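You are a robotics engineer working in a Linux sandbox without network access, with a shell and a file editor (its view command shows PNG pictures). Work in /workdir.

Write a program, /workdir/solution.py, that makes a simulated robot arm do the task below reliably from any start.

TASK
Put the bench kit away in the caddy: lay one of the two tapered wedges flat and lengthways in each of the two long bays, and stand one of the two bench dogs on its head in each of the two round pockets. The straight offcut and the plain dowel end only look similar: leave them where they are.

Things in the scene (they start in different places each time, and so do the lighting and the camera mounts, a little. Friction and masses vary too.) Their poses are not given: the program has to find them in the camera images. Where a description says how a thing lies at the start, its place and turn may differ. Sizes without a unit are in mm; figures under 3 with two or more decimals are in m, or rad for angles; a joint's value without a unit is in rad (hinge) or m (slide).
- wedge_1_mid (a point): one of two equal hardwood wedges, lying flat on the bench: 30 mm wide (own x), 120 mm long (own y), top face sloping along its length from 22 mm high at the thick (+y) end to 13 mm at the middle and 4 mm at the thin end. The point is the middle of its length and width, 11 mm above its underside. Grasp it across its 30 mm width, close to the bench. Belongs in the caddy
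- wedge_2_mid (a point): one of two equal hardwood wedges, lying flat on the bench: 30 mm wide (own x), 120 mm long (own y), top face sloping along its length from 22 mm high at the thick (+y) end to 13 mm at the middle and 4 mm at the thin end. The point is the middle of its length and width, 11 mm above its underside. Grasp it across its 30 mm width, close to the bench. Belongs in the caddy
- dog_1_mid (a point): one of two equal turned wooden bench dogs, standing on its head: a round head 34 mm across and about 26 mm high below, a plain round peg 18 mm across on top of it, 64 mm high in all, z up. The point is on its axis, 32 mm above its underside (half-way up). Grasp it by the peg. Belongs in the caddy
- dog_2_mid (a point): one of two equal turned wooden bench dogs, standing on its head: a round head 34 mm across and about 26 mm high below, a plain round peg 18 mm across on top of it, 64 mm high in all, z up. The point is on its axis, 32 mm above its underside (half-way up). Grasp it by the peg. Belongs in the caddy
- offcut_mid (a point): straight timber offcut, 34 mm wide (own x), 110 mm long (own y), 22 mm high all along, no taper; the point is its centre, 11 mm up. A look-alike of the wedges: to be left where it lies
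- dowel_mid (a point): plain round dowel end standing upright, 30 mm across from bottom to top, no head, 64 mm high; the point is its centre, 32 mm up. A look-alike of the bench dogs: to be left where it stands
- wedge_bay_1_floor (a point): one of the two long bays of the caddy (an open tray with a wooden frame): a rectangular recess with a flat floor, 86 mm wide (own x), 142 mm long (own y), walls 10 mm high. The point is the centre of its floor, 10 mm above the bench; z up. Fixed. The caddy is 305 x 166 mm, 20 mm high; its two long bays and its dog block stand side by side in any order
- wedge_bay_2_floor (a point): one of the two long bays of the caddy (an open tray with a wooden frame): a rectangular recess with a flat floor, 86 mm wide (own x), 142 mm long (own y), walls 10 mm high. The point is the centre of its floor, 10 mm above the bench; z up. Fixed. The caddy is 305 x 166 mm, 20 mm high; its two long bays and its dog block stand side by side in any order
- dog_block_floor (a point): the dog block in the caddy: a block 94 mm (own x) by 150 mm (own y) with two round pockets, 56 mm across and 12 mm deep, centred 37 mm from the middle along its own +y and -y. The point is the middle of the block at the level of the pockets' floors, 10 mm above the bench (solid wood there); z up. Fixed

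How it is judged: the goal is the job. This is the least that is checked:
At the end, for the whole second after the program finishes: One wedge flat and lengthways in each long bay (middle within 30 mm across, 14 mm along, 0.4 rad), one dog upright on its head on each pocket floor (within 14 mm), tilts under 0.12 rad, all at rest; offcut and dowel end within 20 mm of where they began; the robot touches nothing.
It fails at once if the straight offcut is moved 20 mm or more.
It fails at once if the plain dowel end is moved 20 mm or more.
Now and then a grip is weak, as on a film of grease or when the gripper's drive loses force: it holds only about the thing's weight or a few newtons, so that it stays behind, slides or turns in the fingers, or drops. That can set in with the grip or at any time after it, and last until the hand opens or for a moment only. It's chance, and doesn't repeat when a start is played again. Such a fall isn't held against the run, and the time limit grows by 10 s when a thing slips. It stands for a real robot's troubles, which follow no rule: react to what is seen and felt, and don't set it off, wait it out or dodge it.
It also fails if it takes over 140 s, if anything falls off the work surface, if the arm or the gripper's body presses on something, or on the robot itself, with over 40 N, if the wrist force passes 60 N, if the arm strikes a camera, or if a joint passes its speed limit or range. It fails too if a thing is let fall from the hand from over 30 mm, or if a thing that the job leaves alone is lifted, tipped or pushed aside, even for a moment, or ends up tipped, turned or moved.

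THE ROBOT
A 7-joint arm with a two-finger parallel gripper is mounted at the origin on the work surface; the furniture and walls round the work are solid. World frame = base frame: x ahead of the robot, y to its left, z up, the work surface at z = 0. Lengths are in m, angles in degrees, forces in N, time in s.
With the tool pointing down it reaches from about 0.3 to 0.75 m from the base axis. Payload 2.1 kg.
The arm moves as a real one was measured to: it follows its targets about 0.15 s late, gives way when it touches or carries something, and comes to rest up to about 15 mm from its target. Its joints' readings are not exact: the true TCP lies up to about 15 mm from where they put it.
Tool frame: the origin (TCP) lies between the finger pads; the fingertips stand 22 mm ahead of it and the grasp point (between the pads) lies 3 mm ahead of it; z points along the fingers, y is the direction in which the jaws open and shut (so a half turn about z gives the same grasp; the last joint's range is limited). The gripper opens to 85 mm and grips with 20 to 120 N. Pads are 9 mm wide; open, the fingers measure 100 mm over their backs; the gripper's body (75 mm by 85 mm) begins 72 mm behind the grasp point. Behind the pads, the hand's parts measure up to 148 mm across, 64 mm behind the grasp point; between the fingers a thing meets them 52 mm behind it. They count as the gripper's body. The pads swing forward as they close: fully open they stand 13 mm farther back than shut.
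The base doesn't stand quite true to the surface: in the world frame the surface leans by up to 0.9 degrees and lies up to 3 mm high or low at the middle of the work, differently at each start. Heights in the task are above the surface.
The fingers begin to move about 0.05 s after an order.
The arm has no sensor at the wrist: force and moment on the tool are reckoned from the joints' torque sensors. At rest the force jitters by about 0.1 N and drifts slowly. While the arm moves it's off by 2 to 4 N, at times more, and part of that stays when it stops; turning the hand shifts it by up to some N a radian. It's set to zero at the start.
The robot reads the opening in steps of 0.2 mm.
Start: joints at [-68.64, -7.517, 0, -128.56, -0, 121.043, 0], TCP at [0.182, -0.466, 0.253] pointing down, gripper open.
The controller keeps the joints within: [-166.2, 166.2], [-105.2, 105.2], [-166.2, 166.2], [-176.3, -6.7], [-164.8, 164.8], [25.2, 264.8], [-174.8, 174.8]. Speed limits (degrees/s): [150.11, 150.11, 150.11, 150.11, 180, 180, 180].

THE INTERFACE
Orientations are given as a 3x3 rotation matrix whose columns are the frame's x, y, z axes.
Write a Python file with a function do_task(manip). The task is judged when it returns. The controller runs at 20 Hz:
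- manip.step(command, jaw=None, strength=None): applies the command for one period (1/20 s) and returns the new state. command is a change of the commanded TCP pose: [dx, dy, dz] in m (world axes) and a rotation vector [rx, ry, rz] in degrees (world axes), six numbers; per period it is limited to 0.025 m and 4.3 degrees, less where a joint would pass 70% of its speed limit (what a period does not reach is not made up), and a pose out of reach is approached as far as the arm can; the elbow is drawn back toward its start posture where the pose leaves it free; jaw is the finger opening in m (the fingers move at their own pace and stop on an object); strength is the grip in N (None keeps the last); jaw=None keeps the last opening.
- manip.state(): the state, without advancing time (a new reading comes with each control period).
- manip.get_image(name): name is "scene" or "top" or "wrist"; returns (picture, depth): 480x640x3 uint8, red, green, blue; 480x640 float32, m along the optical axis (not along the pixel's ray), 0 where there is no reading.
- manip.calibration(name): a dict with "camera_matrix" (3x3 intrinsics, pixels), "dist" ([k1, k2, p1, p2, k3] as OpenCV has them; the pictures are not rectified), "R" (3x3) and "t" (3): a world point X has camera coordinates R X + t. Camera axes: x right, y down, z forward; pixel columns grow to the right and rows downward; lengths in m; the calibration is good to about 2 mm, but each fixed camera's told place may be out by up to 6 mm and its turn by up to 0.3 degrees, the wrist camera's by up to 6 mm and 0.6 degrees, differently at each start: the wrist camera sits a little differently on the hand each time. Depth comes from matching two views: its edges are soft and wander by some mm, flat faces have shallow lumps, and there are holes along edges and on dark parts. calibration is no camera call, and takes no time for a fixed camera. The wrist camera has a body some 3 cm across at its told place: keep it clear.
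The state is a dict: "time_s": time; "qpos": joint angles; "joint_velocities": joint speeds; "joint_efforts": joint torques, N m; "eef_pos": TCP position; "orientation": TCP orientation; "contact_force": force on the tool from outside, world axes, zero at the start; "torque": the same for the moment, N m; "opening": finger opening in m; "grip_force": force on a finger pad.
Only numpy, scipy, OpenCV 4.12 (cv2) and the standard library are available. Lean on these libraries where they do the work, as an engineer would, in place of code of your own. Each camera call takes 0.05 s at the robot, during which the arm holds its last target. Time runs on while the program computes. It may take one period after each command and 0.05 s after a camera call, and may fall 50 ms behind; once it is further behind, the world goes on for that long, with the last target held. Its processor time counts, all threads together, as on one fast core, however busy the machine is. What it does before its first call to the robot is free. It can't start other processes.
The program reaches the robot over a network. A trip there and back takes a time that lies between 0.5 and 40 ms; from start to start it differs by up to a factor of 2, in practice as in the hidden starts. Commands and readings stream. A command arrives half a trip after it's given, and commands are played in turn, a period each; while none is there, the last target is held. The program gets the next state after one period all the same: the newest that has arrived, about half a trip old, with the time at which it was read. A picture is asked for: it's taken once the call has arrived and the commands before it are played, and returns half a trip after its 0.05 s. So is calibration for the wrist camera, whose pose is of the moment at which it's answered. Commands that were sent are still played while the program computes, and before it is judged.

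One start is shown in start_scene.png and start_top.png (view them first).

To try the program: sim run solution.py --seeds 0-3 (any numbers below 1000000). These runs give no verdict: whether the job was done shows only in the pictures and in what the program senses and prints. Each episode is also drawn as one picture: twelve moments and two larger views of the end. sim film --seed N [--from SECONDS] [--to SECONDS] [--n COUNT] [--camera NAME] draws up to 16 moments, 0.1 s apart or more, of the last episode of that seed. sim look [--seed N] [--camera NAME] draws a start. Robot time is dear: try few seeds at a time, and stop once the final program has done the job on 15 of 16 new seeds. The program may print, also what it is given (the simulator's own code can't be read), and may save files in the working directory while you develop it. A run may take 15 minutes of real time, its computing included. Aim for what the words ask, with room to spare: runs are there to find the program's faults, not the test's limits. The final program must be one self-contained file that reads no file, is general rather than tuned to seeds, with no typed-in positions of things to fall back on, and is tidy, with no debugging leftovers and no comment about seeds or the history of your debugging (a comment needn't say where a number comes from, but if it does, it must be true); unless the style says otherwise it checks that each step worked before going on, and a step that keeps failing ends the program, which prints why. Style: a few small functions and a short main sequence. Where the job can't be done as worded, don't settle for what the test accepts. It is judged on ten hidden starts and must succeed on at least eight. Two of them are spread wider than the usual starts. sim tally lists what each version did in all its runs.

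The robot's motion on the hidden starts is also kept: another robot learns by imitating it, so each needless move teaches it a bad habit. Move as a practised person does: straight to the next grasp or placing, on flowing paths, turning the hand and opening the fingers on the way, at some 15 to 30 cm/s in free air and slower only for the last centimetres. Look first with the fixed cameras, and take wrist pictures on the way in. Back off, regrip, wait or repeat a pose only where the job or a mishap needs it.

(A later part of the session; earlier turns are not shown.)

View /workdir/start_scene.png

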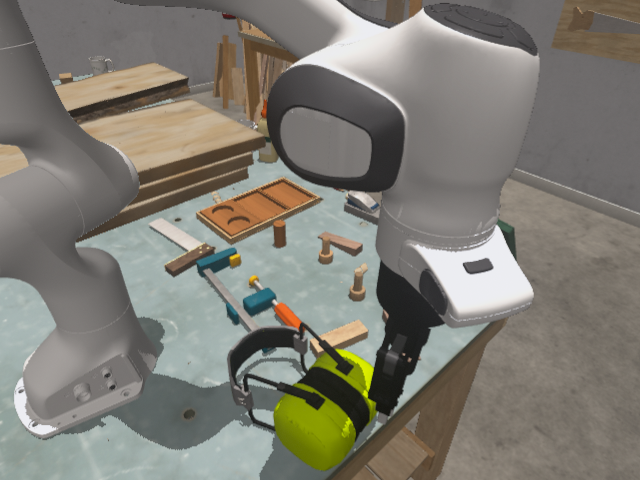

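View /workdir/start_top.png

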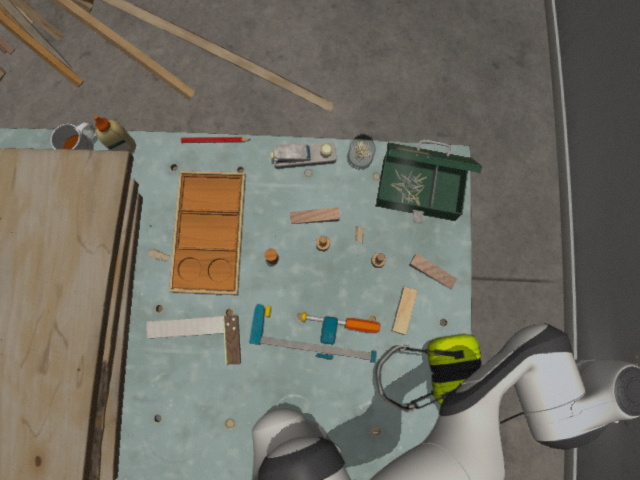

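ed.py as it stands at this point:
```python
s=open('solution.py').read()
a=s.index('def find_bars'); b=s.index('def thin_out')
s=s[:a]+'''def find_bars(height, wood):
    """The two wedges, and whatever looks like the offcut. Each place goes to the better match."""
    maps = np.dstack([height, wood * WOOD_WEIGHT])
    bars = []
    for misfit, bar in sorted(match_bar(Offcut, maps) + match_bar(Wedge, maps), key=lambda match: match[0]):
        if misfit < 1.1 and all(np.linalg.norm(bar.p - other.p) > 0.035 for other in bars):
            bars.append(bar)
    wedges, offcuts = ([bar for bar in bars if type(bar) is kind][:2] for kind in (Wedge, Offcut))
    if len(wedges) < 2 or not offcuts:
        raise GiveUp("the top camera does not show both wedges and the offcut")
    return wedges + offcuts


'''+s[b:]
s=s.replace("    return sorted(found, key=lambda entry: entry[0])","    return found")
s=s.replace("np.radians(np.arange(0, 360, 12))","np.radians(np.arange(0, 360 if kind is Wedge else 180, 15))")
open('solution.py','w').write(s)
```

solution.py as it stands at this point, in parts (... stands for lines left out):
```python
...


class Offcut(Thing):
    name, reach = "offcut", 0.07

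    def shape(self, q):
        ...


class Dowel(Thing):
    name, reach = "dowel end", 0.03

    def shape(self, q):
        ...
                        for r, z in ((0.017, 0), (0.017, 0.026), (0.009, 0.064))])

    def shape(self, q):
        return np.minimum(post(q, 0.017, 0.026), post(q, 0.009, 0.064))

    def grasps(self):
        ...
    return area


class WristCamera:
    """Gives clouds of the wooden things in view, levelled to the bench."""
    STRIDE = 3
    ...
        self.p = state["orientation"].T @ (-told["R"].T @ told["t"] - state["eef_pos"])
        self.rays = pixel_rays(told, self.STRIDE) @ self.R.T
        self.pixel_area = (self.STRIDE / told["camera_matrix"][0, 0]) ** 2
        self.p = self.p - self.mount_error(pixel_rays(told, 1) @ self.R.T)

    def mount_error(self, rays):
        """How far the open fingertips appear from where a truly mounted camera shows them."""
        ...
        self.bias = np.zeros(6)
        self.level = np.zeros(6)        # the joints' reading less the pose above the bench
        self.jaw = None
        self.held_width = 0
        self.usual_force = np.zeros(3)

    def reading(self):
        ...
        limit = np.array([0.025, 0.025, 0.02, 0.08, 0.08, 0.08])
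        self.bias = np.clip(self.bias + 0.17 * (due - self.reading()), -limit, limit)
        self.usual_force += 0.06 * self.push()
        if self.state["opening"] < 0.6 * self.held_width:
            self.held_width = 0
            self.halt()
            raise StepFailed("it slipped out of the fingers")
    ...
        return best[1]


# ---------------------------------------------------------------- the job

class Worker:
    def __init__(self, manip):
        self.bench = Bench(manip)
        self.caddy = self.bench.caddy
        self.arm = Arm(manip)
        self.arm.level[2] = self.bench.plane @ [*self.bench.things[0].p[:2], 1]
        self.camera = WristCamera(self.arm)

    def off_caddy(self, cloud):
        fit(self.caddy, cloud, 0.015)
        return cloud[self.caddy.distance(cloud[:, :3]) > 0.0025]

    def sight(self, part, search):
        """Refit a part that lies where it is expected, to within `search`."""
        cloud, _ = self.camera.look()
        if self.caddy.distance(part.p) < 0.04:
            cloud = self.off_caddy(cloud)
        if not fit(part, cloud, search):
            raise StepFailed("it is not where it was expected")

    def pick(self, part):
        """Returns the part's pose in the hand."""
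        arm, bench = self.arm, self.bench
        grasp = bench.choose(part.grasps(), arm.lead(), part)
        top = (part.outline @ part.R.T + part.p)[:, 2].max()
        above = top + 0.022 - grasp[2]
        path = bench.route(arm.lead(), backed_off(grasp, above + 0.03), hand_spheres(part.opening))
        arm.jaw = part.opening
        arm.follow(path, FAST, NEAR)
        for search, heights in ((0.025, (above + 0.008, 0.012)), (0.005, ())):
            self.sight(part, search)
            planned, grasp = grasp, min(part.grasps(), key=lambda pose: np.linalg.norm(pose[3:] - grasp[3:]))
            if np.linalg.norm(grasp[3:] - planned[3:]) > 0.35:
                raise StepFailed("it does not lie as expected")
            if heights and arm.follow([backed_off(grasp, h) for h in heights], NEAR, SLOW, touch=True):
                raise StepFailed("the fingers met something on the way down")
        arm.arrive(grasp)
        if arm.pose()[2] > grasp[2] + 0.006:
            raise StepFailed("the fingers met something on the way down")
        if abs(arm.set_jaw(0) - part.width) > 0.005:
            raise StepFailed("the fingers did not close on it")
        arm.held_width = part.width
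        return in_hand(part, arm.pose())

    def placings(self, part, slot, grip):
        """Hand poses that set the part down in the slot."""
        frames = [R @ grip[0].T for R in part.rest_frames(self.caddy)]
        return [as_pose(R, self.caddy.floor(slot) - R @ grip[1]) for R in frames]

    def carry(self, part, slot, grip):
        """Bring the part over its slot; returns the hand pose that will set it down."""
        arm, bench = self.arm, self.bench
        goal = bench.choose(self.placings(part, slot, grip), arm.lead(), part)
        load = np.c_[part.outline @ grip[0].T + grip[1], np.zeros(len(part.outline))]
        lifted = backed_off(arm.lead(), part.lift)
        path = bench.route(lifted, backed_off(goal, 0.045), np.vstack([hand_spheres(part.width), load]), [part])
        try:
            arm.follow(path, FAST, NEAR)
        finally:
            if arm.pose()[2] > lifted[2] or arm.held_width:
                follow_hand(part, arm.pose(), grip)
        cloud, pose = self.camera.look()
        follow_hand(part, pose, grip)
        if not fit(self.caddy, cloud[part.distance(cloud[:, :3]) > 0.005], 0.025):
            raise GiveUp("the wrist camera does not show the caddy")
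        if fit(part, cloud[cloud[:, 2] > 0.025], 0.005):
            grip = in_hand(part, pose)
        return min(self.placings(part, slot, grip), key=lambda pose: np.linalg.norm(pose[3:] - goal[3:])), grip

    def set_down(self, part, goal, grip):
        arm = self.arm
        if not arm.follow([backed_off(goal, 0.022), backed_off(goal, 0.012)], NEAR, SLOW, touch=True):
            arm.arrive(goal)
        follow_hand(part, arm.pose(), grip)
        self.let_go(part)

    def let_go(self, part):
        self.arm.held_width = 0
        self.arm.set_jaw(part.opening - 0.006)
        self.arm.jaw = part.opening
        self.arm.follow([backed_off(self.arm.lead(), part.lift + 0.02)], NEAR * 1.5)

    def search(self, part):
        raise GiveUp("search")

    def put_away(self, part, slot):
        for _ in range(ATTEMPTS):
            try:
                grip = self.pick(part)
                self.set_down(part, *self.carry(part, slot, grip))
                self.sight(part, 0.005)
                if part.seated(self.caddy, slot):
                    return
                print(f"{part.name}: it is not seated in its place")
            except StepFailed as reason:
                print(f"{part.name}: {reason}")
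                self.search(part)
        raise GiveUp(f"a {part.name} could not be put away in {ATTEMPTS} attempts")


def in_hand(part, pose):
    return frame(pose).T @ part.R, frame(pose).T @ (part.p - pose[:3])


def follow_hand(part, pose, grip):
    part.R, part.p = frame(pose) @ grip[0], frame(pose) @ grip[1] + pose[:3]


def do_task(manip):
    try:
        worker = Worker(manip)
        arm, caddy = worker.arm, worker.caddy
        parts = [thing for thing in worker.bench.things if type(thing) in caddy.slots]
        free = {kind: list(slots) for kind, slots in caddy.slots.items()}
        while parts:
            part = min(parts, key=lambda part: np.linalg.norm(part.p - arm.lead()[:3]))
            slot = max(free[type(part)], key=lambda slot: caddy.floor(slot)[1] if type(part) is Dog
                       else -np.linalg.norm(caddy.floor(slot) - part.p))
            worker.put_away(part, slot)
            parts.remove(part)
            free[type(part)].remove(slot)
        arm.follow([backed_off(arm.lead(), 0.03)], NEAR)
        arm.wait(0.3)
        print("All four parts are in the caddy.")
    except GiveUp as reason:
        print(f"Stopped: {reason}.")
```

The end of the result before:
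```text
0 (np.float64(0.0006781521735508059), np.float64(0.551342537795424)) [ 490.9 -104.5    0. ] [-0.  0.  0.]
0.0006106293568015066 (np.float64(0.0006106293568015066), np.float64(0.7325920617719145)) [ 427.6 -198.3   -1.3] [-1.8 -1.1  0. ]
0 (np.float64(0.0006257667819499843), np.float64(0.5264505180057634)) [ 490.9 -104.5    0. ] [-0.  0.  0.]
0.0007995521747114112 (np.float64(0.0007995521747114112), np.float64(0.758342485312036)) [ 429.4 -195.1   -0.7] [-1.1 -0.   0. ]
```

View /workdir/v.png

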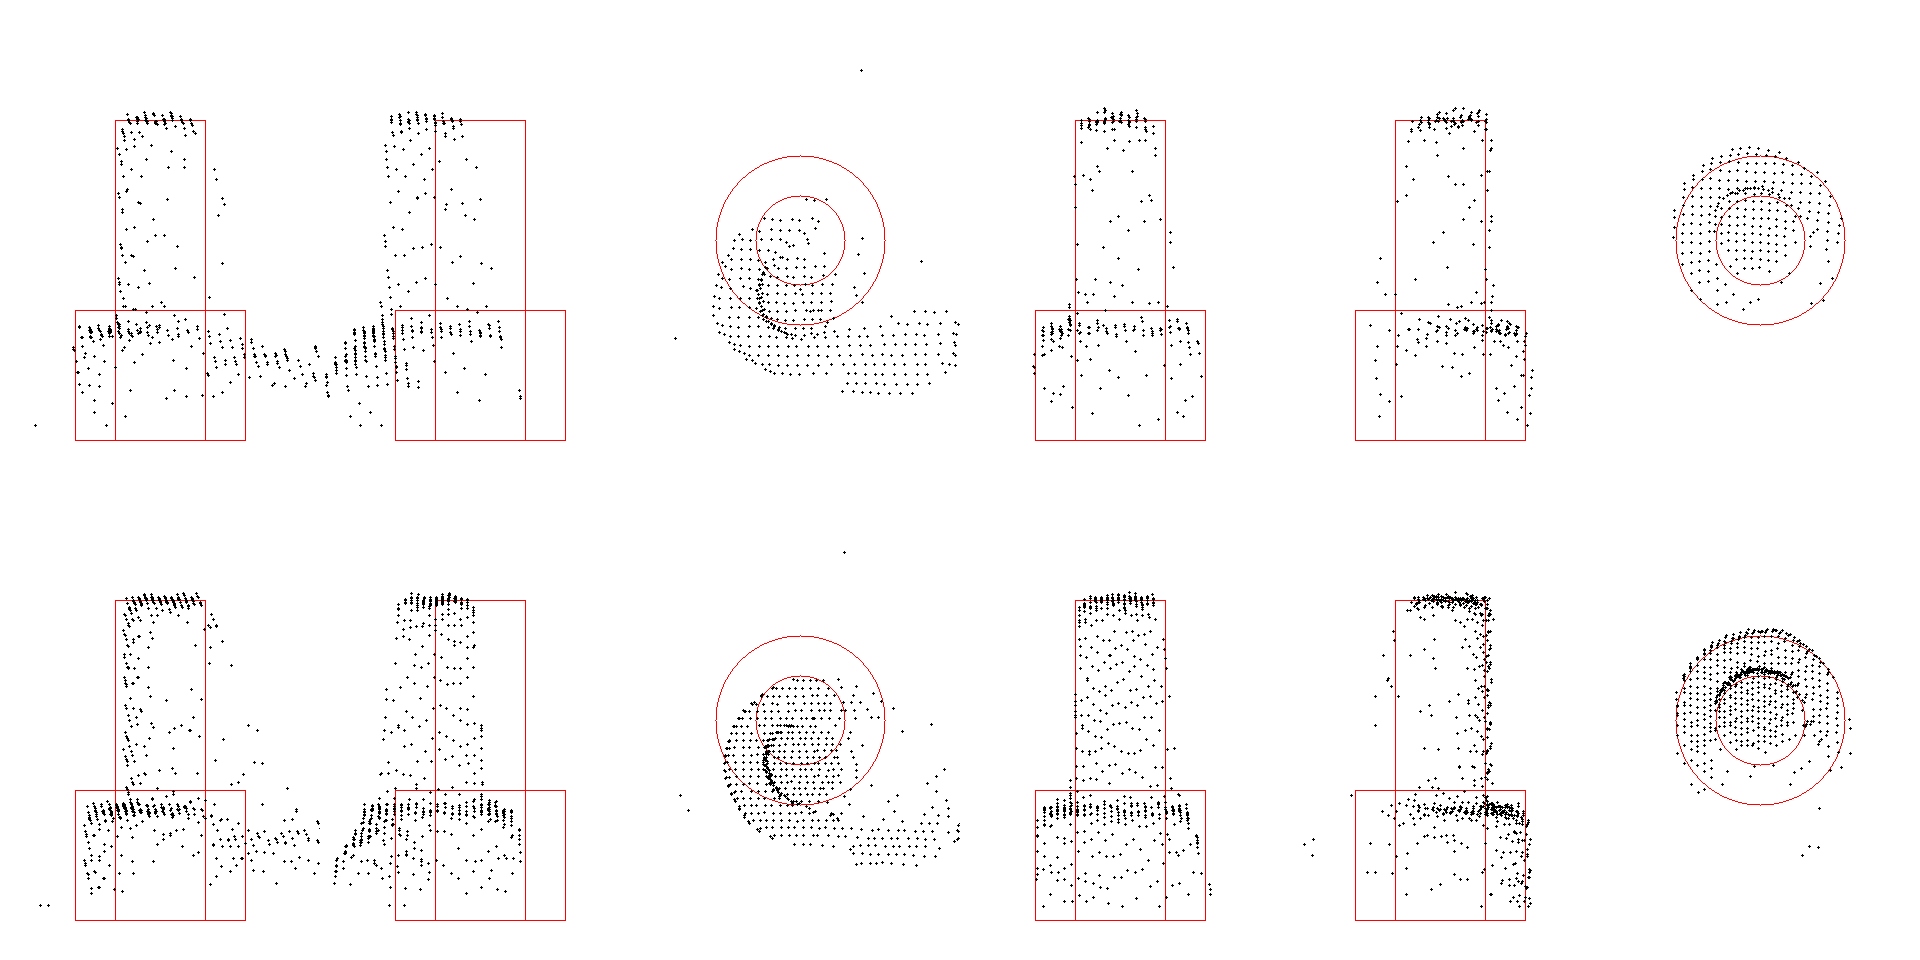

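```bash
cd /workdir; cat > ed.py <<'E'
s=open('solution.py').read()
s=s.replace("post(q, 0.017, 0.026), post","post(q, 0.017, 0.0225), post")
s=s.replace('name, reach = "offcut", 0.07','name, reach, min_area = "offcut", 0.07, 0.0012').replace('name, reach = "dowel end", 0.03','name, reach, min_area = "dowel end", 0.03, 0.0004')
s=s.replace('''        if self.state["opening"] < 0.6 * self.held_width:
            self.held_width = 0''','''        if self.holding and self.state["opening"] < 0.005:
            self.holding = False''').replace("        self.held_width = 0\n        self.usual","        self.holding = False\n        self.usual")
a=s.index('# ---------------------------------------------------------------- the job')
s=s[:a]+'''# ---------------------------------------------------------------- the job

def in_hand(part, pose):
    return frame(pose).T @ part.R, frame(pose).T @ (part.p - pose[:3])


def in_world(grip, pose):
    return frame(pose) @ grip[0], frame(pose) @ grip[1] + pose[:3]


def most_like(poses, pose):
    return min(poses, key=lambda other: np.linalg.norm(other[3:] - pose[3:]))


class Worker:
    def __init__(self, manip):
        self.bench = Bench(manip)
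        self.caddy = self.bench.caddy
        self.arm = Arm(manip)
        self.arm.level[2] = self.bench.plane @ [*self.bench.things[0].p[:2], 1]
        self.camera = WristCamera(self.arm)
        self.grip = None                # the held part's (R, p) in the tool frame
        self.caddy_disturbed = False

    def off_caddy(self, cloud):
        fit(self.caddy, cloud, 0.015)
        return cloud[self.caddy.distance(cloud[:, :3]) > 0.0025]

    def sight(self, part, search):
        """Refit a part that lies where it is expected, to within `search`."""
        cloud, _ = self.camera.look()
        if self.caddy.distance(part.p) < 0.04:
            cloud = self.off_caddy(cloud)
        if not fit(part, cloud, search):
            raise StepFailed("it is not where it was expected")

    def pick(self, part):
        arm, bench = self.arm, self.bench
        grasp = bench.choose(part.grasps(), arm.lead(), part)
        over = (part.outline @ part.R.T + part.p)[:, 2].max() + 0.03 - grasp[2]
        path = bench.route(arm.lead(), backed_off(grasp, over + 0.02), hand_spheres(part.opening))
        arm.jaw = part.opening
        arm.follow(path, FAST, NEAR)
        self.sight(part, 0.025)
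        planned, grasp = grasp, most_like(part.grasps(), grasp)
        if np.linalg.norm(grasp[3:] - planned[3:]) > 0.35:
            raise StepFailed("it does not lie as expected")
        if not arm.follow([backed_off(grasp, over), backed_off(grasp, 0.012)], NEAR, SLOW, touch=True):
            self.sight(part, 0.005)
            grasp = most_like(part.grasps(), grasp)
            arm.arrive(grasp)
        if arm.pose()[2] > grasp[2] + 0.006:
            raise StepFailed("the fingers met something on the way down")
        self.grip = in_hand(part, arm.pose())
        if abs(arm.set_jaw(0) - part.width) > 0.005:
            raise StepFailed("the fingers did not close on it")
        arm.holding = True

    def placings(self, part, slot):
        """Hand poses that set the held part down in the slot."""
        frames = [R @ self.grip[0].T for R in part.rest_frames(self.caddy)]
        return [as_pose(R, self.caddy.floor(slot) - R @ self.grip[1]) for R in frames]

    def carry(self, part, slot):
        """Bring the part over its slot; returns the hand pose that will set it down."""
        arm, bench = self.arm, self.bench
        goal = bench.choose(self.placings(part, slot), arm.lead(), part)
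        load = np.c_[part.outline @ self.grip[0].T + self.grip[1], np.zeros(len(part.outline))]
        spheres = np.vstack([hand_spheres(part.width), load])
        path = bench.route(backed_off(arm.lead(), part.lift), backed_off(goal, 0.045), spheres, [part])
        arm.follow(path, FAST, NEAR)
        cloud, pose = self.camera.look()
        part.R, part.p = in_world(self.grip, pose)
        if not fit(self.caddy, cloud[part.distance(cloud[:, :3]) > 0.005], 0.025):
            raise StepFailed("the wrist camera does not show the caddy")
        if fit(part, cloud[cloud[:, 2] > 0.025], 0.005):
            self.grip = in_hand(part, pose)
        return most_like(self.placings(part, slot), goal)

    def set_down(self, part, goal):
        arm = self.arm
        if not arm.follow([backed_off(goal, 0.022), backed_off(goal, 0.012)], NEAR, SLOW, touch=True):
            arm.arrive(goal)
        part.R, part.p = in_world(self.grip, arm.pose())
        arm.holding = False
        arm.set_jaw(part.width + 0.016)
        arm.follow([backed_off(arm.lead(), part.lift + 0.02)], NEAR * 1.5)

    def view_from(self, xy, yaw, height):
        xy = unit(xy) * np.clip(np.linalg.norm(xy), 0.35, 0.66)
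        view = np.array([*xy, height, heading(xy) + np.clip(yaw - heading(xy), -2.5, 2.5), 0, 0])
        self.arm.follow(self.bench.route(self.arm.lead(), view, hand_spheres(0.05)), FAST, NEAR)
        self.arm.wait(0.2)

    def spot(self, part):
        """Look for the part, in any pose, among the wood that nothing else accounts for."""
        cloud = self.off_caddy(self.camera.look()[0])
        for other in self.bench.things:
            if other is not part:
                gap = 0.005 if fit(other, cloud, 0.015) else 0.015
                cloud = cloud[other.distance(cloud[:, :3]) > gap]
        loose = cloud[cloud[:, 2] > self.bench.clutter[map_index(cloud)] + 0.002]
        best = 0, part.R, part.p
        for heap in heaps(loose, part.min_area / 2)[:3]:
            middle = heap[:, :3].mean(0)
            along = np.linalg.eigh(np.cov(heap[:, :2].T))[1][:, 1]
            for R, p in part.guesses(middle, np.r_[along, 0]):
                trial = type(part)()
                trial.R, trial.p = R, p
                area = fit(trial, cloud, 0.01)
                if area > max(best[0], 0.6 * heap[:, 3].sum()):
                    best = area, trial.R, trial.p
        _, part.R, part.p = best
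        return best[0] > 0

    def search(self, part):
        """Find a part that was lost, first from where the hand is, and wait until it lies still."""
        arm = self.arm
        arm.set_jaw(max(part.opening, arm.state["opening"]))
        here = arm.lead()
        arm.follow([backed_off(here, max(0.09 - here[2], 0.005))], NEAR * 1.5)
        self.caddy_disturbed |= self.caddy.distance(here[:3] * [1, 1, 0]) < 0.1
        views = [here[:2] + shift for shift in ([0, 0], [0.15, 0], [0, -0.25], [-0.15, 0], [0, 0.25])]
        last = None
        for _ in range(30):
            if self.spot(part):
                if last is not None and np.linalg.norm(part.p - last) < 0.003:
                    return
                last = part.p
                arm.wait(0.15)
            elif views:
                self.view_from(views.pop(0), here[3], 0.25)
            else:
                break
        raise GiveUp(f"a {part.name} was lost and cannot be found at rest")

    def put_away(self, part, slot):
        arm = self.arm
        for _ in range(ATTEMPTS):
            try:
                if not arm.holding:
                    self.pick(part)
                self.set_down(part, self.carry(part, slot))
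                self.sight(part, 0.005)
                if part.seated(self.caddy, slot):
                    return
                raise StepFailed("it is not seated in its place")
            except StepFailed as reason:
                print(f"{arm.state['time_s']:.1f} s, {part.name}: {reason}")
            if not arm.holding:
                self.search(part)
                if part.seated(self.caddy, slot):
                    return
        raise GiveUp(f"a {part.name} could not be put away in {ATTEMPTS} attempts")

    def unseated(self, places):
        """After a mishap at the caddy, look it over; returns the parts that are out of place."""
        if not self.caddy_disturbed:
            return []
        self.caddy_disturbed = False
        yaw = self.arm.lead()[3]
        yaw += wrap(2 * (heading(self.caddy.R[:, 1]) - yaw)) / 2
        self.view_from(self.caddy.p[:2] + 0.03 * np.array([np.cos(yaw), np.sin(yaw)]), yaw, 0.18)
        cloud = self.off_caddy(self.camera.look()[0])
        return [part for part, slot in places.items()
                if not (fit(part, cloud, 0.01) and part.seated(self.caddy, slot))]


def best_slot(part, caddy, taken):
    """The nearer bay for a wedge; the farther pocket for a dog, so that the next need not pass it."""
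    free = [slot for slot in caddy.slots[type(part)] if slot not in taken]
    choose = max if type(part) is Dog else min
    return choose(free, key=lambda slot: np.linalg.norm(caddy.floor(slot) - part.p))


def do_task(manip):
    try:
        worker = Worker(manip)
        arm, places = worker.arm, {}
        parts = [thing for thing in worker.bench.things if type(thing) in (Wedge, Dog)]
        while parts:
            part = min(parts, key=lambda part: np.linalg.norm(part.p - arm.lead()[:3]))
            if part not in places:
                places[part] = best_slot(part, worker.caddy, places.values())
            worker.put_away(part, places[part])
            parts.remove(part)
            parts = parts or worker.unseated(places)
        arm.follow([backed_off(arm.lead(), 0.02)], NEAR)
        arm.wait(0.3)
        print("All four parts are in the caddy.")
    except (GiveUp, StepFailed) as reason:
        print(f"Stopped: {reason}.")
'''
s=s.replace('''class WristCamera:''','''def heaps(cloud, min_area):
    """The cloud's connected pieces of at least the given area, largest first."""
    cells = map_index(cloud)
    occupied = np.zeros(MAP_SIZE, bool)
    occupied[cells] = True
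    labels = ndimage.label(ndimage.binary_dilation(occupied))[0][cells]
    areas = np.bincount(labels, cloud[:, 3])
    return [cloud[labels == label] for label in np.argsort(-areas) if areas[label] >= min_area]


class WristCamera:''')
open('solution.py','w').write(s)
E
python3 ed.py
cat > tail.py <<'E'

# ======== dev instrumentation
import pickle as _pk, time as _tm, traceback as _tb
np.set_printoptions(precision=1,suppress=True,linewidth=170)
_do=do_task; _fit=fit; _LOG=dict(steps=[],pics=[],ev=[]); _G={}
def _ev(*a):
    _LOG['ev'].append(' '.join(str(x) for x in ('%.2f'%_G['m'].state()['time_s'],)+a))
def fit(thing,cloud,search):
    R,p=thing.R,thing.p; thing.quality=(0,0); r=_fit(thing,cloud,search)
    _ev('  fit',thing.name,'OK' if r else 'FAIL',int(thing.quality[0]*1e6),'%.2f'%thing.quality[1],'p',thing.p*1000,'d',(thing.p-p)*1000,'dr',Rotation.from_matrix(thing.R@R.T).as_rotvec(degrees=True),'tilt %.1f'%np.degrees(thing.tilt()))
    return r
def _wrap(c,n,f):
    o=getattr(c,n)
    def g(s,*a,**k):
        r=o(s,*a,**k); f(s,r,*a); return r
    setattr(c,n,g)
_U=np.array([1000]*3+[57.3]*3)
_wrap(Arm,'arrive',lambda s,r,p:_ev('arrive err',(s.pose()-p)*_U,'push',s.push(),'level',s.level*_U))
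_wrap(Arm,'set_jaw',lambda s,r,p:_ev('jaw',round(r*1000,1),round(s.state['grip_force'],1)))
_wrap(Bench,'choose',lambda s,r,*a:_ev('choose',a[2].name,r*_U))
_wrap(Bench,'route',lambda s,r,*a:_ev('route top %.0f'%(r[:,2].max()*1000),'len %.0f'%(1000*np.linalg.norm(np.diff(r[:,:3],axis=0),axis=1).sum())))
_wrap(WristCamera,'mount_error',lambda s,r,*a:_ev('mount',r*1000))
_wrap(Arm,'tick',lambda s,r,*a:None)
_wrap(Worker,'__init__',lambda s,r,*a:_G.update(w=s))
_seen=lambda s,r,c,sl:_ev('seated',s.name,r,((s.p-c.floor(sl))@c.R)*1000,'tilt %.1f'%np.degrees(s.tilt()))
_wrap(Wedge,'seated',_seen);_wrap(Dog,'seated',_seen)
class _M:
    def __init__(s,m): s.m=m
    def state(s): return s.m.state()
    def calibration(s,n):
        c=s.m.calibration(n);_LOG['cal_'+n]=c,s.m.state();return c
    def get_image(s,n):
        a=s.m.state();r=s.m.get_image(n);_LOG['pics'].append((n,r,a,s.m.state()));return r
    def step(s,c,jaw=None,strength=None):
        if 'inject' in globals(): jaw=inject(jaw)
        r=s.m.step(c,jaw=jaw,strength=strength);_LOG['steps'].append((c,jaw,r));return r
def do_task(m):
    _G['m']=m
    try:_do(_M(m))
    except Exception: print(_tb.format_exc())
    name='/workdir/data/r%d'%(_tm.time_ns()//1000000%10**8)
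    print(name,'t=%.1f'%m.state()['time_s'])
    for e in _LOG['ev']:
        if 'seated' in e or 'mount' in e: print(e)
    open(name+'.txt','w').write('\n'.join(_LOG['ev'])+'\n');_pk.dump(_LOG,open(name+'.pkl','wb'))
E
cat solution.py tail.py > dev.py; sim run dev.py --seeds 2; cat $(ls -t data/r*.txt|head -1)
```

```text
seed 2: ran (30.18 s, 0.52 s of it while the program computed)
  peaks (forces smoothed over 0.04 s; joint_speed as a share of its limit): {'wrist_N': 9.99, 'joint_speed': 0.36}
  printed:
    All four parts are in the caddy.
    /workdir/data/r20072665 t=28.9
    0.73 mount [ 4.2 -0.4  0.8]
    7.74 seated wedge True [ 0.6 -1.7  0.1] tilt 0.2
    14.11 seated wedge True [ 3.9 -0.2  0.2] tilt 0.2
    21.37 seated bench dog True [ 1.2 -1.5 -0.4] tilt 0.0
    28.43 seated bench dog True [-0.2 -2.4 -0.4] tilt 0.6
seed 2 drawn, picture: /workdir/pics/film_15_2.png
1 run
0.73 mount [ 4.2 -0.4  0.8]
0.73 choose wedge [ 448.2 -298.3   25.    -6.3    0.    -0. ]
0.73 route top 246 len 409
2.43   fit wedge OK 3186 1.00 p [ 458.7 -311.2    0.1] d [ -2.4 -11.4   0.1] dr [0.1 0.1 2.4] tilt 0.2
3.04   fit wedge OK 3091 1.00 p [ 459.  -310.     0.1] d [ 0.3  1.2 -0. ] dr [-0.3  0.1 -0.8] tilt 0.3
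3.54 arrive err [-1.9  0.5  0.4  1.1 -0.4 -0.2] push [ 0.3 -0.6  0.6] level [ 0.   0.  -0.1  0.  -0.4 -0.8]
3.89 jaw 27.7 45.3
3.89 choose wedge [531.1 233.7  35.4  79.6   0.4  -0.2]
3.89 route top 115 len 610
6.39   fit caddy OK 29049 0.93 p [533.8 244.5   0. ] d [-0.5 -3.9  0. ] dr [0.  0.  0.3] tilt 0.0
6.39   fit wedge OK 2878 0.99 p [528.7 224.8  75.8] d [-0.8  0.6 -1.9] dr [-0.5 -0.1  1. ] tilt 1.2
7.29 arrive err [ 0.6 -0.2  0.7  1.6 -0.3 -0.5] push [-1.3  0.2  0.6] level [ 0.   0.   5.9  0.   0.4 -1.2]
7.49 jaw 45.8 0.0
7.74   fit caddy OK 27518 0.92 p [534.3 246.1   0. ] d [0.5 1.6 0. ] dr [ 0.  0. -0.] tilt 0.0
7.74   fit wedge OK 3021 0.99 p [534.6 244.3  10.1] d [ 0.3  0.1 -0.5] dr [ 0.2  0.3 -0.2] tilt 0.2
7.74 seated wedge True [ 0.6 -1.7  0.1] tilt 0.2
7.74 choose wedge [479.8   2.3  25.  -32.5   0.   -0. ]
7.74 route top 82 len 263
9.40   fit wedge OK 2708 0.99 p [490.9 -12.    0.2] d [ 0.1 -7.3  0.2] dr [-0.4  0.2  0.6] tilt 0.4
9.95   fit wedge OK 3025 1.00 p [492.6 -10.    0.1] d [ 1.7  2.1 -0.1] dr [ 0.3  0.1 -0. ] tilt 0.3
10.40 arrive err [ 1.3 -0.1  0.7 -0.9 -0.2 -0. ] push [-0.1 -0.7  0.2] level [ 0.   0.   3.4  0.   0.2 -1.3]
10.75 jaw 27.7 45.3
10.75 choose wedge [625.6 215.8  35.7  77.9   0.3  -0. ]
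10.75 route top 115 len 336
12.70   fit caddy OK 28292 0.90 p [534.1 242.5   0. ] d [-0.2 -3.6  0. ] dr [0. 0. 0.] tilt 0.0
12.70   fit wedge OK 2853 0.99 p [613.4 208.3  90.5] d [-1.6 -1.8  3.7] dr [ 0.1 -0.2 -1. ] tilt 0.1
13.65 arrive err [ 3.4 -0.5  0.6  1.5 -0.5 -0.3] push [-3.8 -0.2 10.5] level [ 0.   0.   6.7  0.   0.2 -1.3]
13.85 jaw 45.8 0.0
14.11   fit caddy OK 15332 0.87 p [534.5 244.    0. ] d [0.4 1.5 0. ] dr [ 0.   0.  -0.3] tilt 0.0
14.11   fit wedge OK 3094 0.99 p [632.4 223.9  10.2] d [ 0.8  0.7 -0.3] dr [ 0.3  0.4 -0.1] tilt 0.2
14.11 seated wedge True [ 3.9 -0.2  0.2] tilt 0.2
14.11 choose bench dog [ 490.9 -105.9   53.5   80.     0.    -0. ]
14.11 route top 114 len 354
15.61   fit bench dog OK 861 0.80 p [ 496.4 -113.1   -0.7] d [ 5.4 -7.2 -0.7] dr [-2.  -3.4 -0. ] tilt 4.0
16.26   fit bench dog OK 1054 0.88 p [ 493.5 -111.5   -0.4] d [-2.8  1.6  0.3] dr [1.7 2.3 0. ] tilt 1.1
17.46 arrive err [ 2.2 -0.3 -1.3 -0.   0.1  0. ] push [-0.1 -0.7 -0.4] level [ 0.   0.   2.6  0.  -0.2 -0.9]
17.86 jaw 15.7 44.0
17.86 choose bench dog [450.2 299.   62.2  80.    0.4   1.1]
17.86 route top 107 len 461
19.87   fit caddy OK 27530 0.87 p [534.9 247.    0. ] d [0.4 3.  0. ] dr [0.  0.  0.2] tilt 0.0
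19.87   fit bench dog OK 989 0.95 p [429.7 274.4  47.2] d [ 1.5  1.  -0.3] dr [0.4 0.4 0. ] tilt 1.4
20.82 arrive err [-1.2 -2.7 -0.9 -0.1 -0.4  0. ] push [-9.5 -5.2 34. ] level [ 0.   0.   6.2  0.   0.6 -1.2]
21.02 jaw 33.7 0.0
21.37   fit caddy OK 28164 0.88 p [535.3 247.9   0. ] d [0.4 0.8 0. ] dr [0.  0.  0.1] tilt 0.0
21.37   fit bench dog OK 1138 0.93 p [449.2 301.1   9.6] d [2.4 2.1 0.6] dr [ 0.4 -0.  -0. ] tilt 0.0
21.37 seated bench dog True [ 1.2 -1.5 -0.4] tilt 0.0
21.37 choose bench dog [ 430.2 -187.6   53.5   80.     0.    -0. ]
21.37 route top 124 len 491
23.37   fit bench dog OK 779 0.95 p [ 427.2 -192.1   -0.4] d [-3.  -4.5 -0.4] dr [ 0.8 -0.1  0. ] tilt 0.8
24.02   fit bench dog OK 1040 0.99 p [ 426.7 -192.3   -0.4] d [-0.5 -0.2  0. ] dr [-0.9  0.7  0. ] tilt 0.6
24.52 arrive err [ 0.1  0.   0.3 -0.1  0.1 -0.1] push [ 0.1 -0.7 -0.5] level [ 0.   0.   1.4  0.  -0.2 -0.6]
24.93 jaw 15.7 44.2
24.93 choose bench dog [434.  230.2  63.8  79.9   0.3  -0.7]
24.93 route top 144 len 476
26.98   fit caddy OK 25146 0.86 p [533.7 245.7   0. ] d [-1.5 -2.1  0. ] dr [0.  0.  0.1] tilt 0.0
26.98   fit bench dog OK 993 0.97 p [433.8 210.8  83.2] d [0.1 0.2 1.7] dr [ 0.  -0.4 -0. ] tilt 0.6
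27.88 arrive err [-0.3  0.5  1.   0.1 -0.1 -0.3] push [0.3 0.5 0.6] level [ 0.   0.   5.6  0.   0.4 -1.2]
28.07 jaw 33.7 0.0
28.43   fit caddy OK 19666 0.87 p [534.6 248.    0. ] d [0.9 2.3 0. ] dr [0. 0. 0.] tilt 0.0
28.43   fit bench dog OK 1132 0.93 p [432.7 227.9   9.6] d [ 0.2 -0.4 -1.3] dr [-0.3  0.7 -0. ] tilt 0.6
28.43 seated bench dog True [-0.2 -2.4 -0.4] tilt 0.6
```

View /workdir/pics/film_15_2.png

```bash
cd /workdir; cat > tr.py <<'E'
import pickle,sys,numpy as np
np.set_printoptions(precision=1,suppress=True,linewidth=170)
L=pickle.load(open('data/%s.pkl'%sys.argv[1],'rb'));S=L['steps'];last=None
for c,j,s in S:
    if float(sys.argv[2])<=s['time_s']<=float(sys.argv[3]):
        v=0 if last is None else np.linalg.norm(s['eef_pos']-last['eef_pos'])/(s['time_s']-last['time_s'])
        print('%.2f'%s['time_s'],np.array(c[:3])*1000,s['eef_pos']*1000,'v%3.0f'%(v*1000),'F',s['contact_force'],'%.1f %.1f'%(s['opening']*1000,s['grip_force']))
    last=s
E
python3 tr.py r20072665 15 21.6
```

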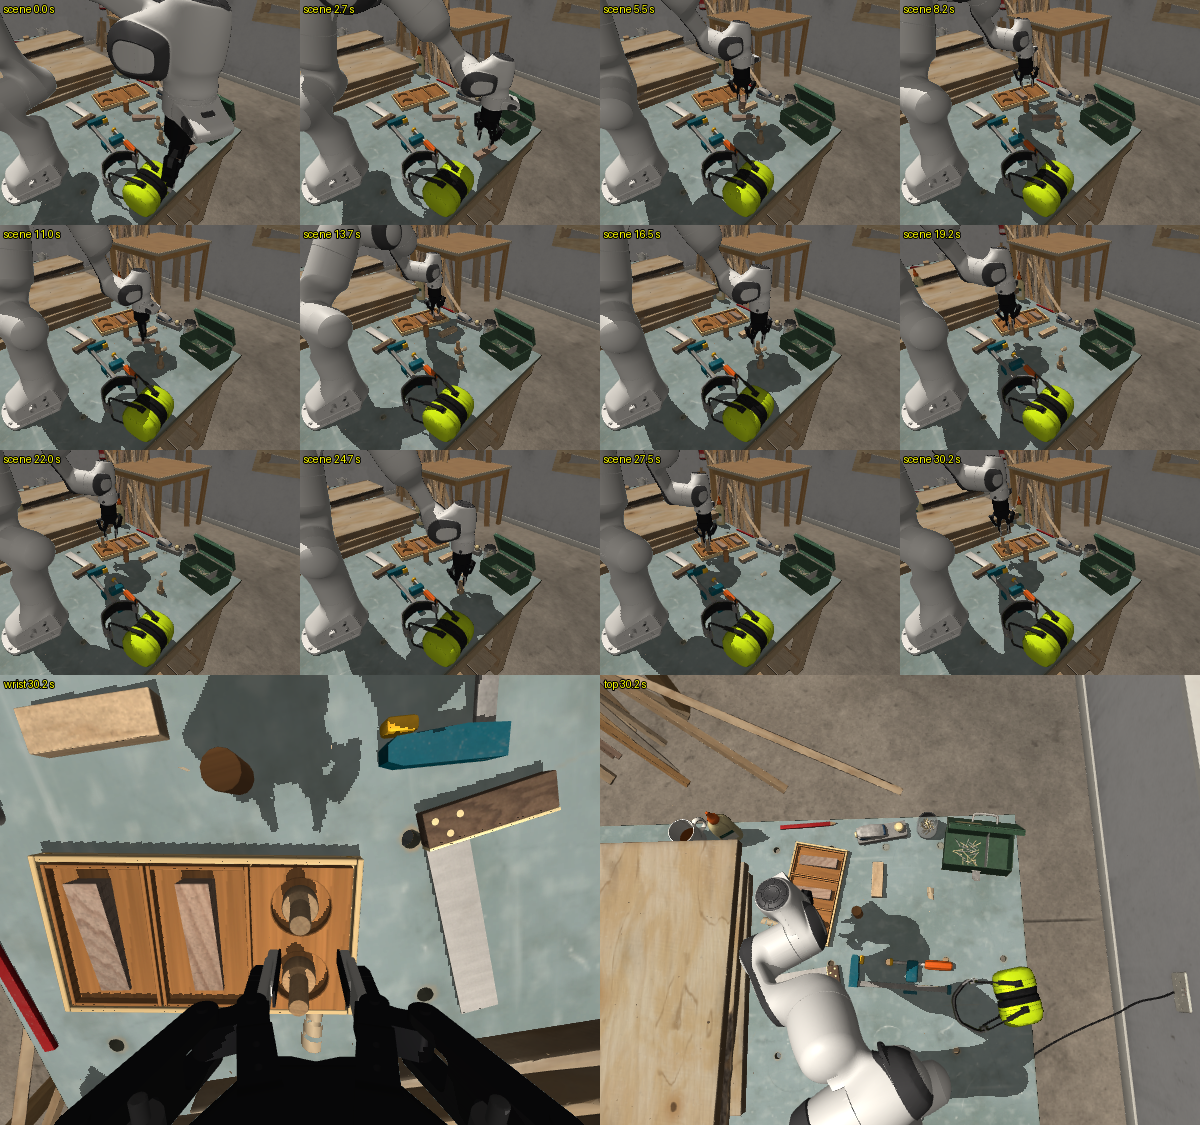

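```text
15.01 [ -3.3 -10.9   1.7] [551.3  54.4  98.7] v221 F [-2.7  3.6  0.1] 45.9 0.0
15.06 [ -3.3 -11.3   1.8] [546.8  44.7 100.4] v217 F [-2.4  4.5 -0.3] 45.9 0.0
15.11 [ -3.4 -11.7   1.8] [542.7  34.6 102.2] v221 F [-3.4  3.6 -0.5] 45.9 0.0
15.16 [ -3.7 -12.1   1.7] [538.9  23.9 104.2] v230 F [-3.   3.9 -0.4] 45.9 0.0
15.21 [ -3.9 -12.3   1.7] [535.2  12.4 106.3] v244 F [-2.6  3.5 -0.4] 45.9 0.0
15.26 [ -4.1 -12.3   1.6] [531.4   0.4 108.3] v256 F [-1.2  3.1 -0.8] 45.9 0.0
15.31 [ -4.2 -11.9   1.4] [527.5 -12.1 110.3] v265 F [-1.3  4.1 -0.6] 45.9 0.0
15.36 [ -4.1 -11.2   1.3] [523.3 -24.8 112.2] v271 F [-1.7  3.7 -0.1] 45.9 0.0
15.41 [ -4.  -10.3   1.1] [518.9 -37.5 113.9] v270 F [-0.7  3.   0.7] 45.9 0.0
15.46 [-3.7 -9.2  1. ] [514.4 -49.7 115.6] v262 F [-2.3  2.7  1.1] 45.9 0.0
15.51 [-3.3 -8.   0.8] [510.1 -61.  117.1] v245 F [-2.5  3.6  0.7] 45.9 0.0
15.56 [-3.  -7.   0.7] [506.1 -71.4 118.4] v223 F [-2.9  2.3  0.5] 45.9 0.0
15.66 [-2.2 -5.5 -0.4] [499.  -87.8 120.5] v180 F [-2.5  1.7 -0.4] 45.9 0.0
15.71 [-1.5 -4.3 -1.5] [496.4 -93.  121.3] v116 F [-2.2  0.9 -0. ] 45.9 0.0
15.76 [-0.9 -3.3 -2.6] [494.6 -96.  121.7] v 71 F [-2.4  2.2 -0.2] 45.9 0.0
15.81 [-0.2 -2.5 -3.7] [493.  -98.  121.5] v 51 F [-2.1  3.1 -0.3] 45.9 0.0
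15.86 [ 0.4 -1.9 -4.7] [491.4 -99.7 120.6] v 51 F [-1.8  3.3  0.3] 45.9 0.0
15.91 [ 0.8 -1.3 -5.6] [ 489.4 -101.3  119.3] v 58 F [-2.   3.6  1. ] 45.9 0.0
15.96 [ 0.9 -1.4 -5.6] [ 487.5 -102.8  117.4] v 60 F [-2.2  3.   2. ] 45.9 0.0
16.01 [ 1.1 -1.4 -5.7] [ 486.4 -104.2  114.6] v 66 F [-2.7  2.2  3. ] 45.9 0.0
16.06 [ 1.2 -1.2 -5.7] [ 486.  -105.3  110.7] v 83 F [-3.1  2.3  3.1] 45.9 0.0
16.11 [ 1.3 -1.  -5.7] [ 486.2 -106.2  105.6] v103 F [-3.3  2.3  2.7] 45.9 0.0
16.16 [ 1.2 -0.8 -5.4] [ 486.6 -107.    99.6] v122 F [-2.3  1.7  2. ] 45.9 0.0
16.21 [ 1.2 -0.7 -5.2] [ 486.9 -107.7   92.8] v135 F [-1.3  1.7  1.7] 45.9 0.0
16.31 [ 1.1 -0.6 -4.6] [ 487.9 -109.    79.5] v135 F [-2.1  2.   0.5] 45.9 0.0
16.36 [ 0.9 -0.4 -3.5] [ 488.7 -109.5   74.1] v110 F [-2.3  2.  -0.2] 45.9 0.0
16.41 [ 0.7 -0.3 -3. ] [ 489.9 -110.1   70. ] v 86 F [-2.5  1.9 -0.2] 45.9 0.0
16.46 [ 0.5 -0.2 -2.5] [ 491.3 -110.8   66.9] v 70 F [-2.1  2.5  0.3] 45.9 0.0
16.51 [ 0.2 -0.1 -1.7] [ 492.5 -111.4   64.2] v 59 F [-1.8  2.   0.5] 45.9 0.0
16.56 [ 0.   0.  -1.2] [ 493.6 -111.9   62. ] v 51 F [-2.1  2.3  1.1] 45.9 0.0
16.61 [-0.2  0.1 -0.9] [ 494.2 -112.3   59.9] v 44 F [-2.7  2.6  1. ] 45.9 0.0
16.66 [-0.3  0.2 -0.6] [ 494.6 -112.7   58.1] v 38 F [-2.1  2.2  0.9] 45.9 0.0
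16.71 [-0.3  0.2 -0.2] [ 494.8 -112.9   56.6] v 30 F [-2.2  1.8  0.6] 45.9 0.0
16.76 [-0.3  0.3  0.3] [ 494.8 -112.8   55.4] v 23 F [-2.5  1.2  0.4] 45.9 0.0
16.81 [-0.3  0.3  0.2] [ 494.8 -112.7   54.7] v 15 F [-2.3  1.2  0.3] 45.9 0.0
16.86 [-0.4  0.2  0.2] [ 494.8 -112.4   54.4] v  8 F [-2.7  1.   0.4] 45.9 0.0
16.91 [-0.3  0.2  0.2] [ 494.9 -112.2   54.5] v  4 F [-2.3  0.9  0.9] 45.9 0.0
16.96 [-0.4  0.2  0.2] [ 494.9 -112.    54.5] v  4 F [-2.6  0.9  0.7] 45.9 0.0
17.01 [-0.4  0.1  0.2] [ 494.9 -111.9   54.5] v  3 F [-2.5  0.9  0.4] 45.9 0.0
17.06 [-0.4  0.1  0.2] [ 495.  -111.7   54.4] v  3 F [-2.4  0.7  0.2] 45.9 0.0
17.11 [-0.4  0.1  0.2] [ 495.  -111.7   54.5] v  1 F [-2.6  0.8  0.2] 45.9 0.0
17.16 [-0.4  0.1  0.2] [ 495.  -111.7   54.4] v  1 F [-2.6  0.8  0.3] 45.9 0.0
17.21 [-0.4  0.1  0.2] [ 495.  -111.7   54.4] v  0 F [-2.6  0.8  0.2] 45.9 0.0
17.26 [-0.4  0.1  0.2] [ 495.  -111.7   54.4] v  0 F [-2.6  0.8  0.3] 45.9 0.0
17.31 [-0.4  0.1  0.2] [ 494.9 -111.7   54.4] v  1 F [-2.6  0.8  0.1] 45.9 0.0
17.36 [-0.4  0.1  0.2] [ 494.9 -111.7   54.4] v  0 F [-2.7  0.8  0.3] 45.9 0.0
17.41 [-0.4  0.1  0.2] [ 494.9 -111.7   54.4] v  0 F [-2.7  0.9  0.1] 45.9 0.0
17.46 [-0.4  0.1  0.2] [ 494.9 -111.7   54.4] v  1 F [-2.5  0.8  0. ] 45.9 0.0
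17.51 [-0.4  0.1  0.2] [ 495.  -111.6   54.4] v  1 F [-2.5  0.8  0. ] 45.9 0.0
17.56 [-0.4  0.1  0.2] [ 495.  -111.6   54.4] v  1 F [-2.5  0.7 -0. ] 40.1 0.0
17.61 [-0.4  0.   0.2] [ 494.9 -111.6   54.3] v  1 F [-2.6  0.7 -0. ] 32.5 0.0
17.66 [-0.4  0.   0.2] [ 495.  -111.5   54.4] v  2 F [-2.5  0.7 -0.1] 25.1 0.0
17.71 [-0.4  0.   0.2] [ 495.  -111.5   54.3] v  1 F [-1.8  0.4  0.1] 17.5 0.7
17.76 [-0.4  0.   0.2] [ 495.2 -111.5   55. ] v 14 F [-2.1  1.  -0.1] 15.7 44.0
17.81 [-0.4  0.   0.1] [ 495.2 -111.5   55.3] v  6 F [-2.8  1.1 -0.5] 15.7 44.0
17.86 [-0.4  0.   0.1] [ 494.9 -111.5   55.3] v  6 F [-2.8  1.  -0.6] 15.7 44.0
17.91 [-0.4  0.   2.3] [ 494.4 -111.5   55.1] v 10 F [-2.5  1.1 -0.6] 15.7 44.0
17.96 [-0.3  0.   4.6] [ 493.9 -111.4   54.8] v 11 F [-2.4  1.1 -0.9] 15.7 44.1
18.01 [-0.5  0.4  6.7] [ 493.7 -111.5   54.9] v  5 F [-2.3  1.2 -1.3] 15.7 44.1
18.06 [-2.   1.9  7.5] [ 494.2 -111.7   56.1] v 27 F [-2.7  1.3 -1.8] 15.7 44.1
18.11 [-3.7  3.5  8.1] [ 495.7 -111.9   59. ] v 65 F [-3.1  1.6 -2.2] 15.7 44.1
18.16 [-5.5  5.2  8.6] [ 497.8 -112.    63.7] v102 F [-1.8  1.2 -2.1] 15.7 44.1
18.21 [-7.6  7.   6.8] [ 498.8 -110.9   69.9] v128 F [-1.4  1.1 -1.4] 15.7 44.0
18.26 [-9.8  8.9  4.7] [ 497.6 -108.2   77.2] v159 F [-0.6  1.2 -1. ] 15.7 43.8
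18.31 [-11.4  10.5   2.7] [ 494.  -103.6   85.2] v198 F [-1.1  0.7 -1.2] 15.7 35.4
18.36 [-11.6  11.    1.9] [487.8 -96.8  93. ] v240 F [-0.5  0.3  0.1] 16.3 17.7
18.41 [-11.3  11.5   1.1] [478.8 -87.9  99.5] v284 F [-0.7 -0.3  0.1] 16.5 15.8
18.46 [-10.6  11.9   0.3] [467.7 -76.9 104.1] v328 F [-0.8 -0.2  0.8] 16.5 15.5
18.51 [-9.6 12.1 -0.4] [455.1 -64.2 107. ] v361 F [-0.7  0.1  0.2] 16.5 15.4
18.56 [-8.2 12.2 -0.8] [442.2 -50.6 108.3] v376 F [-1.6  0.8  0.1] 16.5 15.3
18.61 [-6.5 12.2 -1. ] [429.3 -36.9 108.5] v377 F [-2.   1.  -0.2] 16.5 15.3
18.66 [-4.9 12.  -1. ] [417.  -23.5 108.1] v364 F [-1.1  0.1  0.2] 16.5 15.3
18.71 [-3.4 12.  -0.9] [405.9 -10.8 107.4] v338 F [-2.7  1.1 -0.3] 16.5 15.3
18.76 [-1.9 12.  -0.7] [396.7   1.2 106.9] v303 F [-3.1  1.7 -1.6] 16.5 15.3
18.81 [-0.7 12.3 -0.6] [389.5  12.5 106.8] v268 F [-2.6  1.5 -0.3] 16.5 15.3
18.86 [ 0.2 12.6 -0.5] [384.3  23.5 106.9] v242 F [-2.6  1.2 -0.2] 16.5 15.3
18.91 [ 0.9 13.  -0.5] [381.1  34.2 107.3] v225 F [-3.   1.2 -0.9] 16.5 15.3
18.96 [ 1.3 13.5 -0.6] [379.7  45.4 107.8] v225 F [-3.4  1.3 -0.3] 16.5 15.3
19.01 [ 1.4 13.9 -0.6] [379.6  57.1 108.2] v235 F [-3.2  0.6 -1.1] 16.5 15.3
19.06 [ 1.5 14.2 -0.6] [379.4  69.2 108.5] v242 F [-2.7  0.1 -0.8] 16.5 15.3
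19.11 [ 1.6 14.4 -0.6] [379.3  81.7 108.8] v250 F [-3.2  0.4 -0.7] 16.5 15.3
19.16 [ 1.9 14.6 -0.6] [379.5  94.7 109.1] v260 F [-3.3  1.1 -0.3] 16.5 15.3
19.21 [ 2.2 14.7 -0.6] [380.2 108.1 109.7] v269 F [-2.8  0.4  0.1] 16.5 15.3
19.26 [ 2.6 14.6 -0.6] [381.3 122.  110.2] v278 F [-3.1  0.4  0. ] 16.5 15.3
19.31 [ 3.1 14.5 -0.7] [382.9 136.1 110.7] v284 F [-2.5  0.4 -0.1] 16.5 15.3
19.36 [ 3.6 14.2 -0.7] [385.2 150.6 111.2] v294 F [-2.6  0.2 -0.9] 16.5 15.3
19.41 [ 4.2 13.8 -0.7] [388.1 165.4 111.5] v302 F [-3.2 -0.2 -1.1] 16.5 15.3
19.46 [ 4.9 13.3 -0.7] [391.6 180.5 111.5] v308 F [-1.9  1.2 -1. ] 16.5 15.3
19.51 [ 5.5 12.5 -0.6] [395.6 195.5 111.2] v312 F [-3.5  0.7 -0.4] 16.5 15.3
19.56 [ 5.8 11.6 -0.5] [400.3 210.4 110.8] v313 F [-4.2  1.1 -0.5] 16.5 15.3
19.61 [ 5.9 10.4 -0.3] [405.9 224.7 110.1] v306 F [-4.1  0.8  0.6] 16.5 15.3
19.66 [ 5.7  9.2 -0.2] [411.7 237.8 109.1] v287 F [-3.   1.1 -0.5] 16.5 15.3
19.71 [5.3 8.  0. ] [417.6 249.7 108.1] v267 F [-2.8 -0.  -0.3] 16.5 15.3
19.76 [4.8 6.9 0.2] [423.5 260.6 107. ] v250 F [-1.9  0.6 -0.3] 16.5 15.3
19.81 [4.2 5.9 0.4] [429.3 270.6 105.9] v232 F [-2.7  1.5 -0.6] 16.5 15.3
19.92 [ 3.1  4.3 -0. ] [441.  287.7 103.9] v192 F [-1.7  2.7 -0.7] 16.5 15.3
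19.97 [ 2.1  3.  -0.3] [445.  292.7 102.6] v130 F [-1.5  3.1 -1.2] 16.5 15.3
20.02 [ 1.   1.8 -0.8] [448.1 295.7 101.1] v 90 F [-2.3  1.5 -0.8] 16.5 15.3
20.07 [ 0.1  0.8 -1.3] [450.7 297.7  99.8] v 70 F [-2.9  0.8 -1. ] 16.5 15.3
20.12 [-0.7  0.1 -1.8] [452.7 299.5  98.7] v 59 F [-2.9  0.9 -0.6] 16.5 15.3
20.17 [-1.2 -0.5 -2.5] [453.9 301.1  97.7] v 46 F [-3.2  0.9 -0.5] 16.5 15.3
20.22 [-1.2 -0.3 -2.5] [454.  302.1  96.3] v 34 F [-2.6  1.6 -0.3] 16.5 15.3
20.27 [-1.  -0.3 -2.6] [452.9 302.3  94.6] v 40 F [-2.7  1.6 -0.7] 16.5 15.3
20.32 [-0.7 -0.2 -2.7] [451.6 302.3  92.9] v 43 F [-2.2  2.   0.3] 16.5 15.3
20.37 [-0.5 -0.2 -2.9] [450.  301.6  90.9] v 53 F [-2.   1.9 -0.4] 16.5 15.3
20.42 [-0.2 -0.2 -3.1] [448.1 300.4  88.7] v 63 F [-2.1  1.9 -0.1] 16.5 15.3
20.47 [ 0.1  0.1 -3.2] [446.8 299.3  86.3] v 60 F [-1.5  2.1  0.2] 16.5 15.3
20.52 [ 0.3  0.3 -2.9] [445.9 298.5  83.7] v 58 F [-2.1  1.7  0.3] 16.5 15.3
20.57 [ 0.4  0.4 -2.4] [445.6 297.8  80.7] v 61 F [-2.1  1.9 -0.1] 16.5 15.3
20.62 [ 0.5  0.5 -2. ] [445.5 297.4  77.5] v 63 F [-2.1  2.   0.1] 16.5 15.3
20.67 [ 0.5  0.6 -1.4] [445.6 297.2  74.5] v 62 F [-2.1  1.7  0.4] 16.5 15.3
20.72 [ 0.5  0.6 -0.8] [445.9 297.4  71.6] v 58 F [-2.4  1.4  0. ] 16.5 15.3
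20.77 [ 0.4  0.6 -0.1] [446.5 297.7  69.2] v 49 F [-2.8  1.2  0.9] 16.5 15.4
20.82 [0.3 0.6 0.1] [447.3 298.3  67.7] v 36 F [-12.5  -4.2  36. ] 15.5 49.9
20.87 [-1.  -2.3 -0.7] [448.6 299.4  68.3] v 36 F [-3.   0.7 -0.4] 15.3 44.0
20.92 [-0.2 -0.2 -0.1] [449.3 299.9  68.3] v 18 F [-3.   1.4  0.3] 21.3 0.0
20.97 [-0.3 -0.3 -0.1] [449.4 299.7  68. ] v  7 F [-3.   1.3  0.3] 28.7 0.0
21.02 [-0.4 -0.2 -0. ] [449.1 299.1  67.5] v 17 F [-2.6  2.2  0.2] 33.7 0.0
21.07 [-0.3 -0.1  1.6] [448.8 298.6  67. ] v 16 F [-2.6  2.7 -0. ] 34.1 0.0
21.12 [-0.3 -0.   3.2] [448.6 298.1  66.7] v 11 F [-2.5  2.6 -0. ] 34.1 0.0
21.17 [-0.2  0.   4.8] [448.7 297.9  66.6] v  5 F [-2.4  2.7  0.4] 34.1 0.0
21.22 [-0.2  0.1  6.5] [448.7 297.9  66.6] v  1 F [-2.5  2.9 -0.3] 34.1 0.0
21.27 [-0.2  0.1  8.4] [449.  298.1  67.4] v 17 F [-2.8  2.6 -1.2] 34.1 0.0
21.32 [-0.3  0.  10.5] [450.1 298.7  69.6] v 52 F [-2.7  2.3 -2.8] 34.1 0.0
21.42 [-0.5 -2.  10.3] [454.3 301.3  81. ] v123 F [-1.8  2.4 -2.7] 34.1 0.0
21.47 [-1.3 -4.7  9.6] [455.7 302.   88.8] v159 F [-2.5  2.  -1.2] 39.9 0.0
21.52 [-1.7 -7.1  8.1] [456.2 301.8  96.8] v161 F [-2.2  2.6 -1.6] 45.6 0.0
21.57 [-1.8 -9.5  5.9] [455.9 299.9 105.2] v173 F [-2.4  2.6 -1.9] 45.9 0.0
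```

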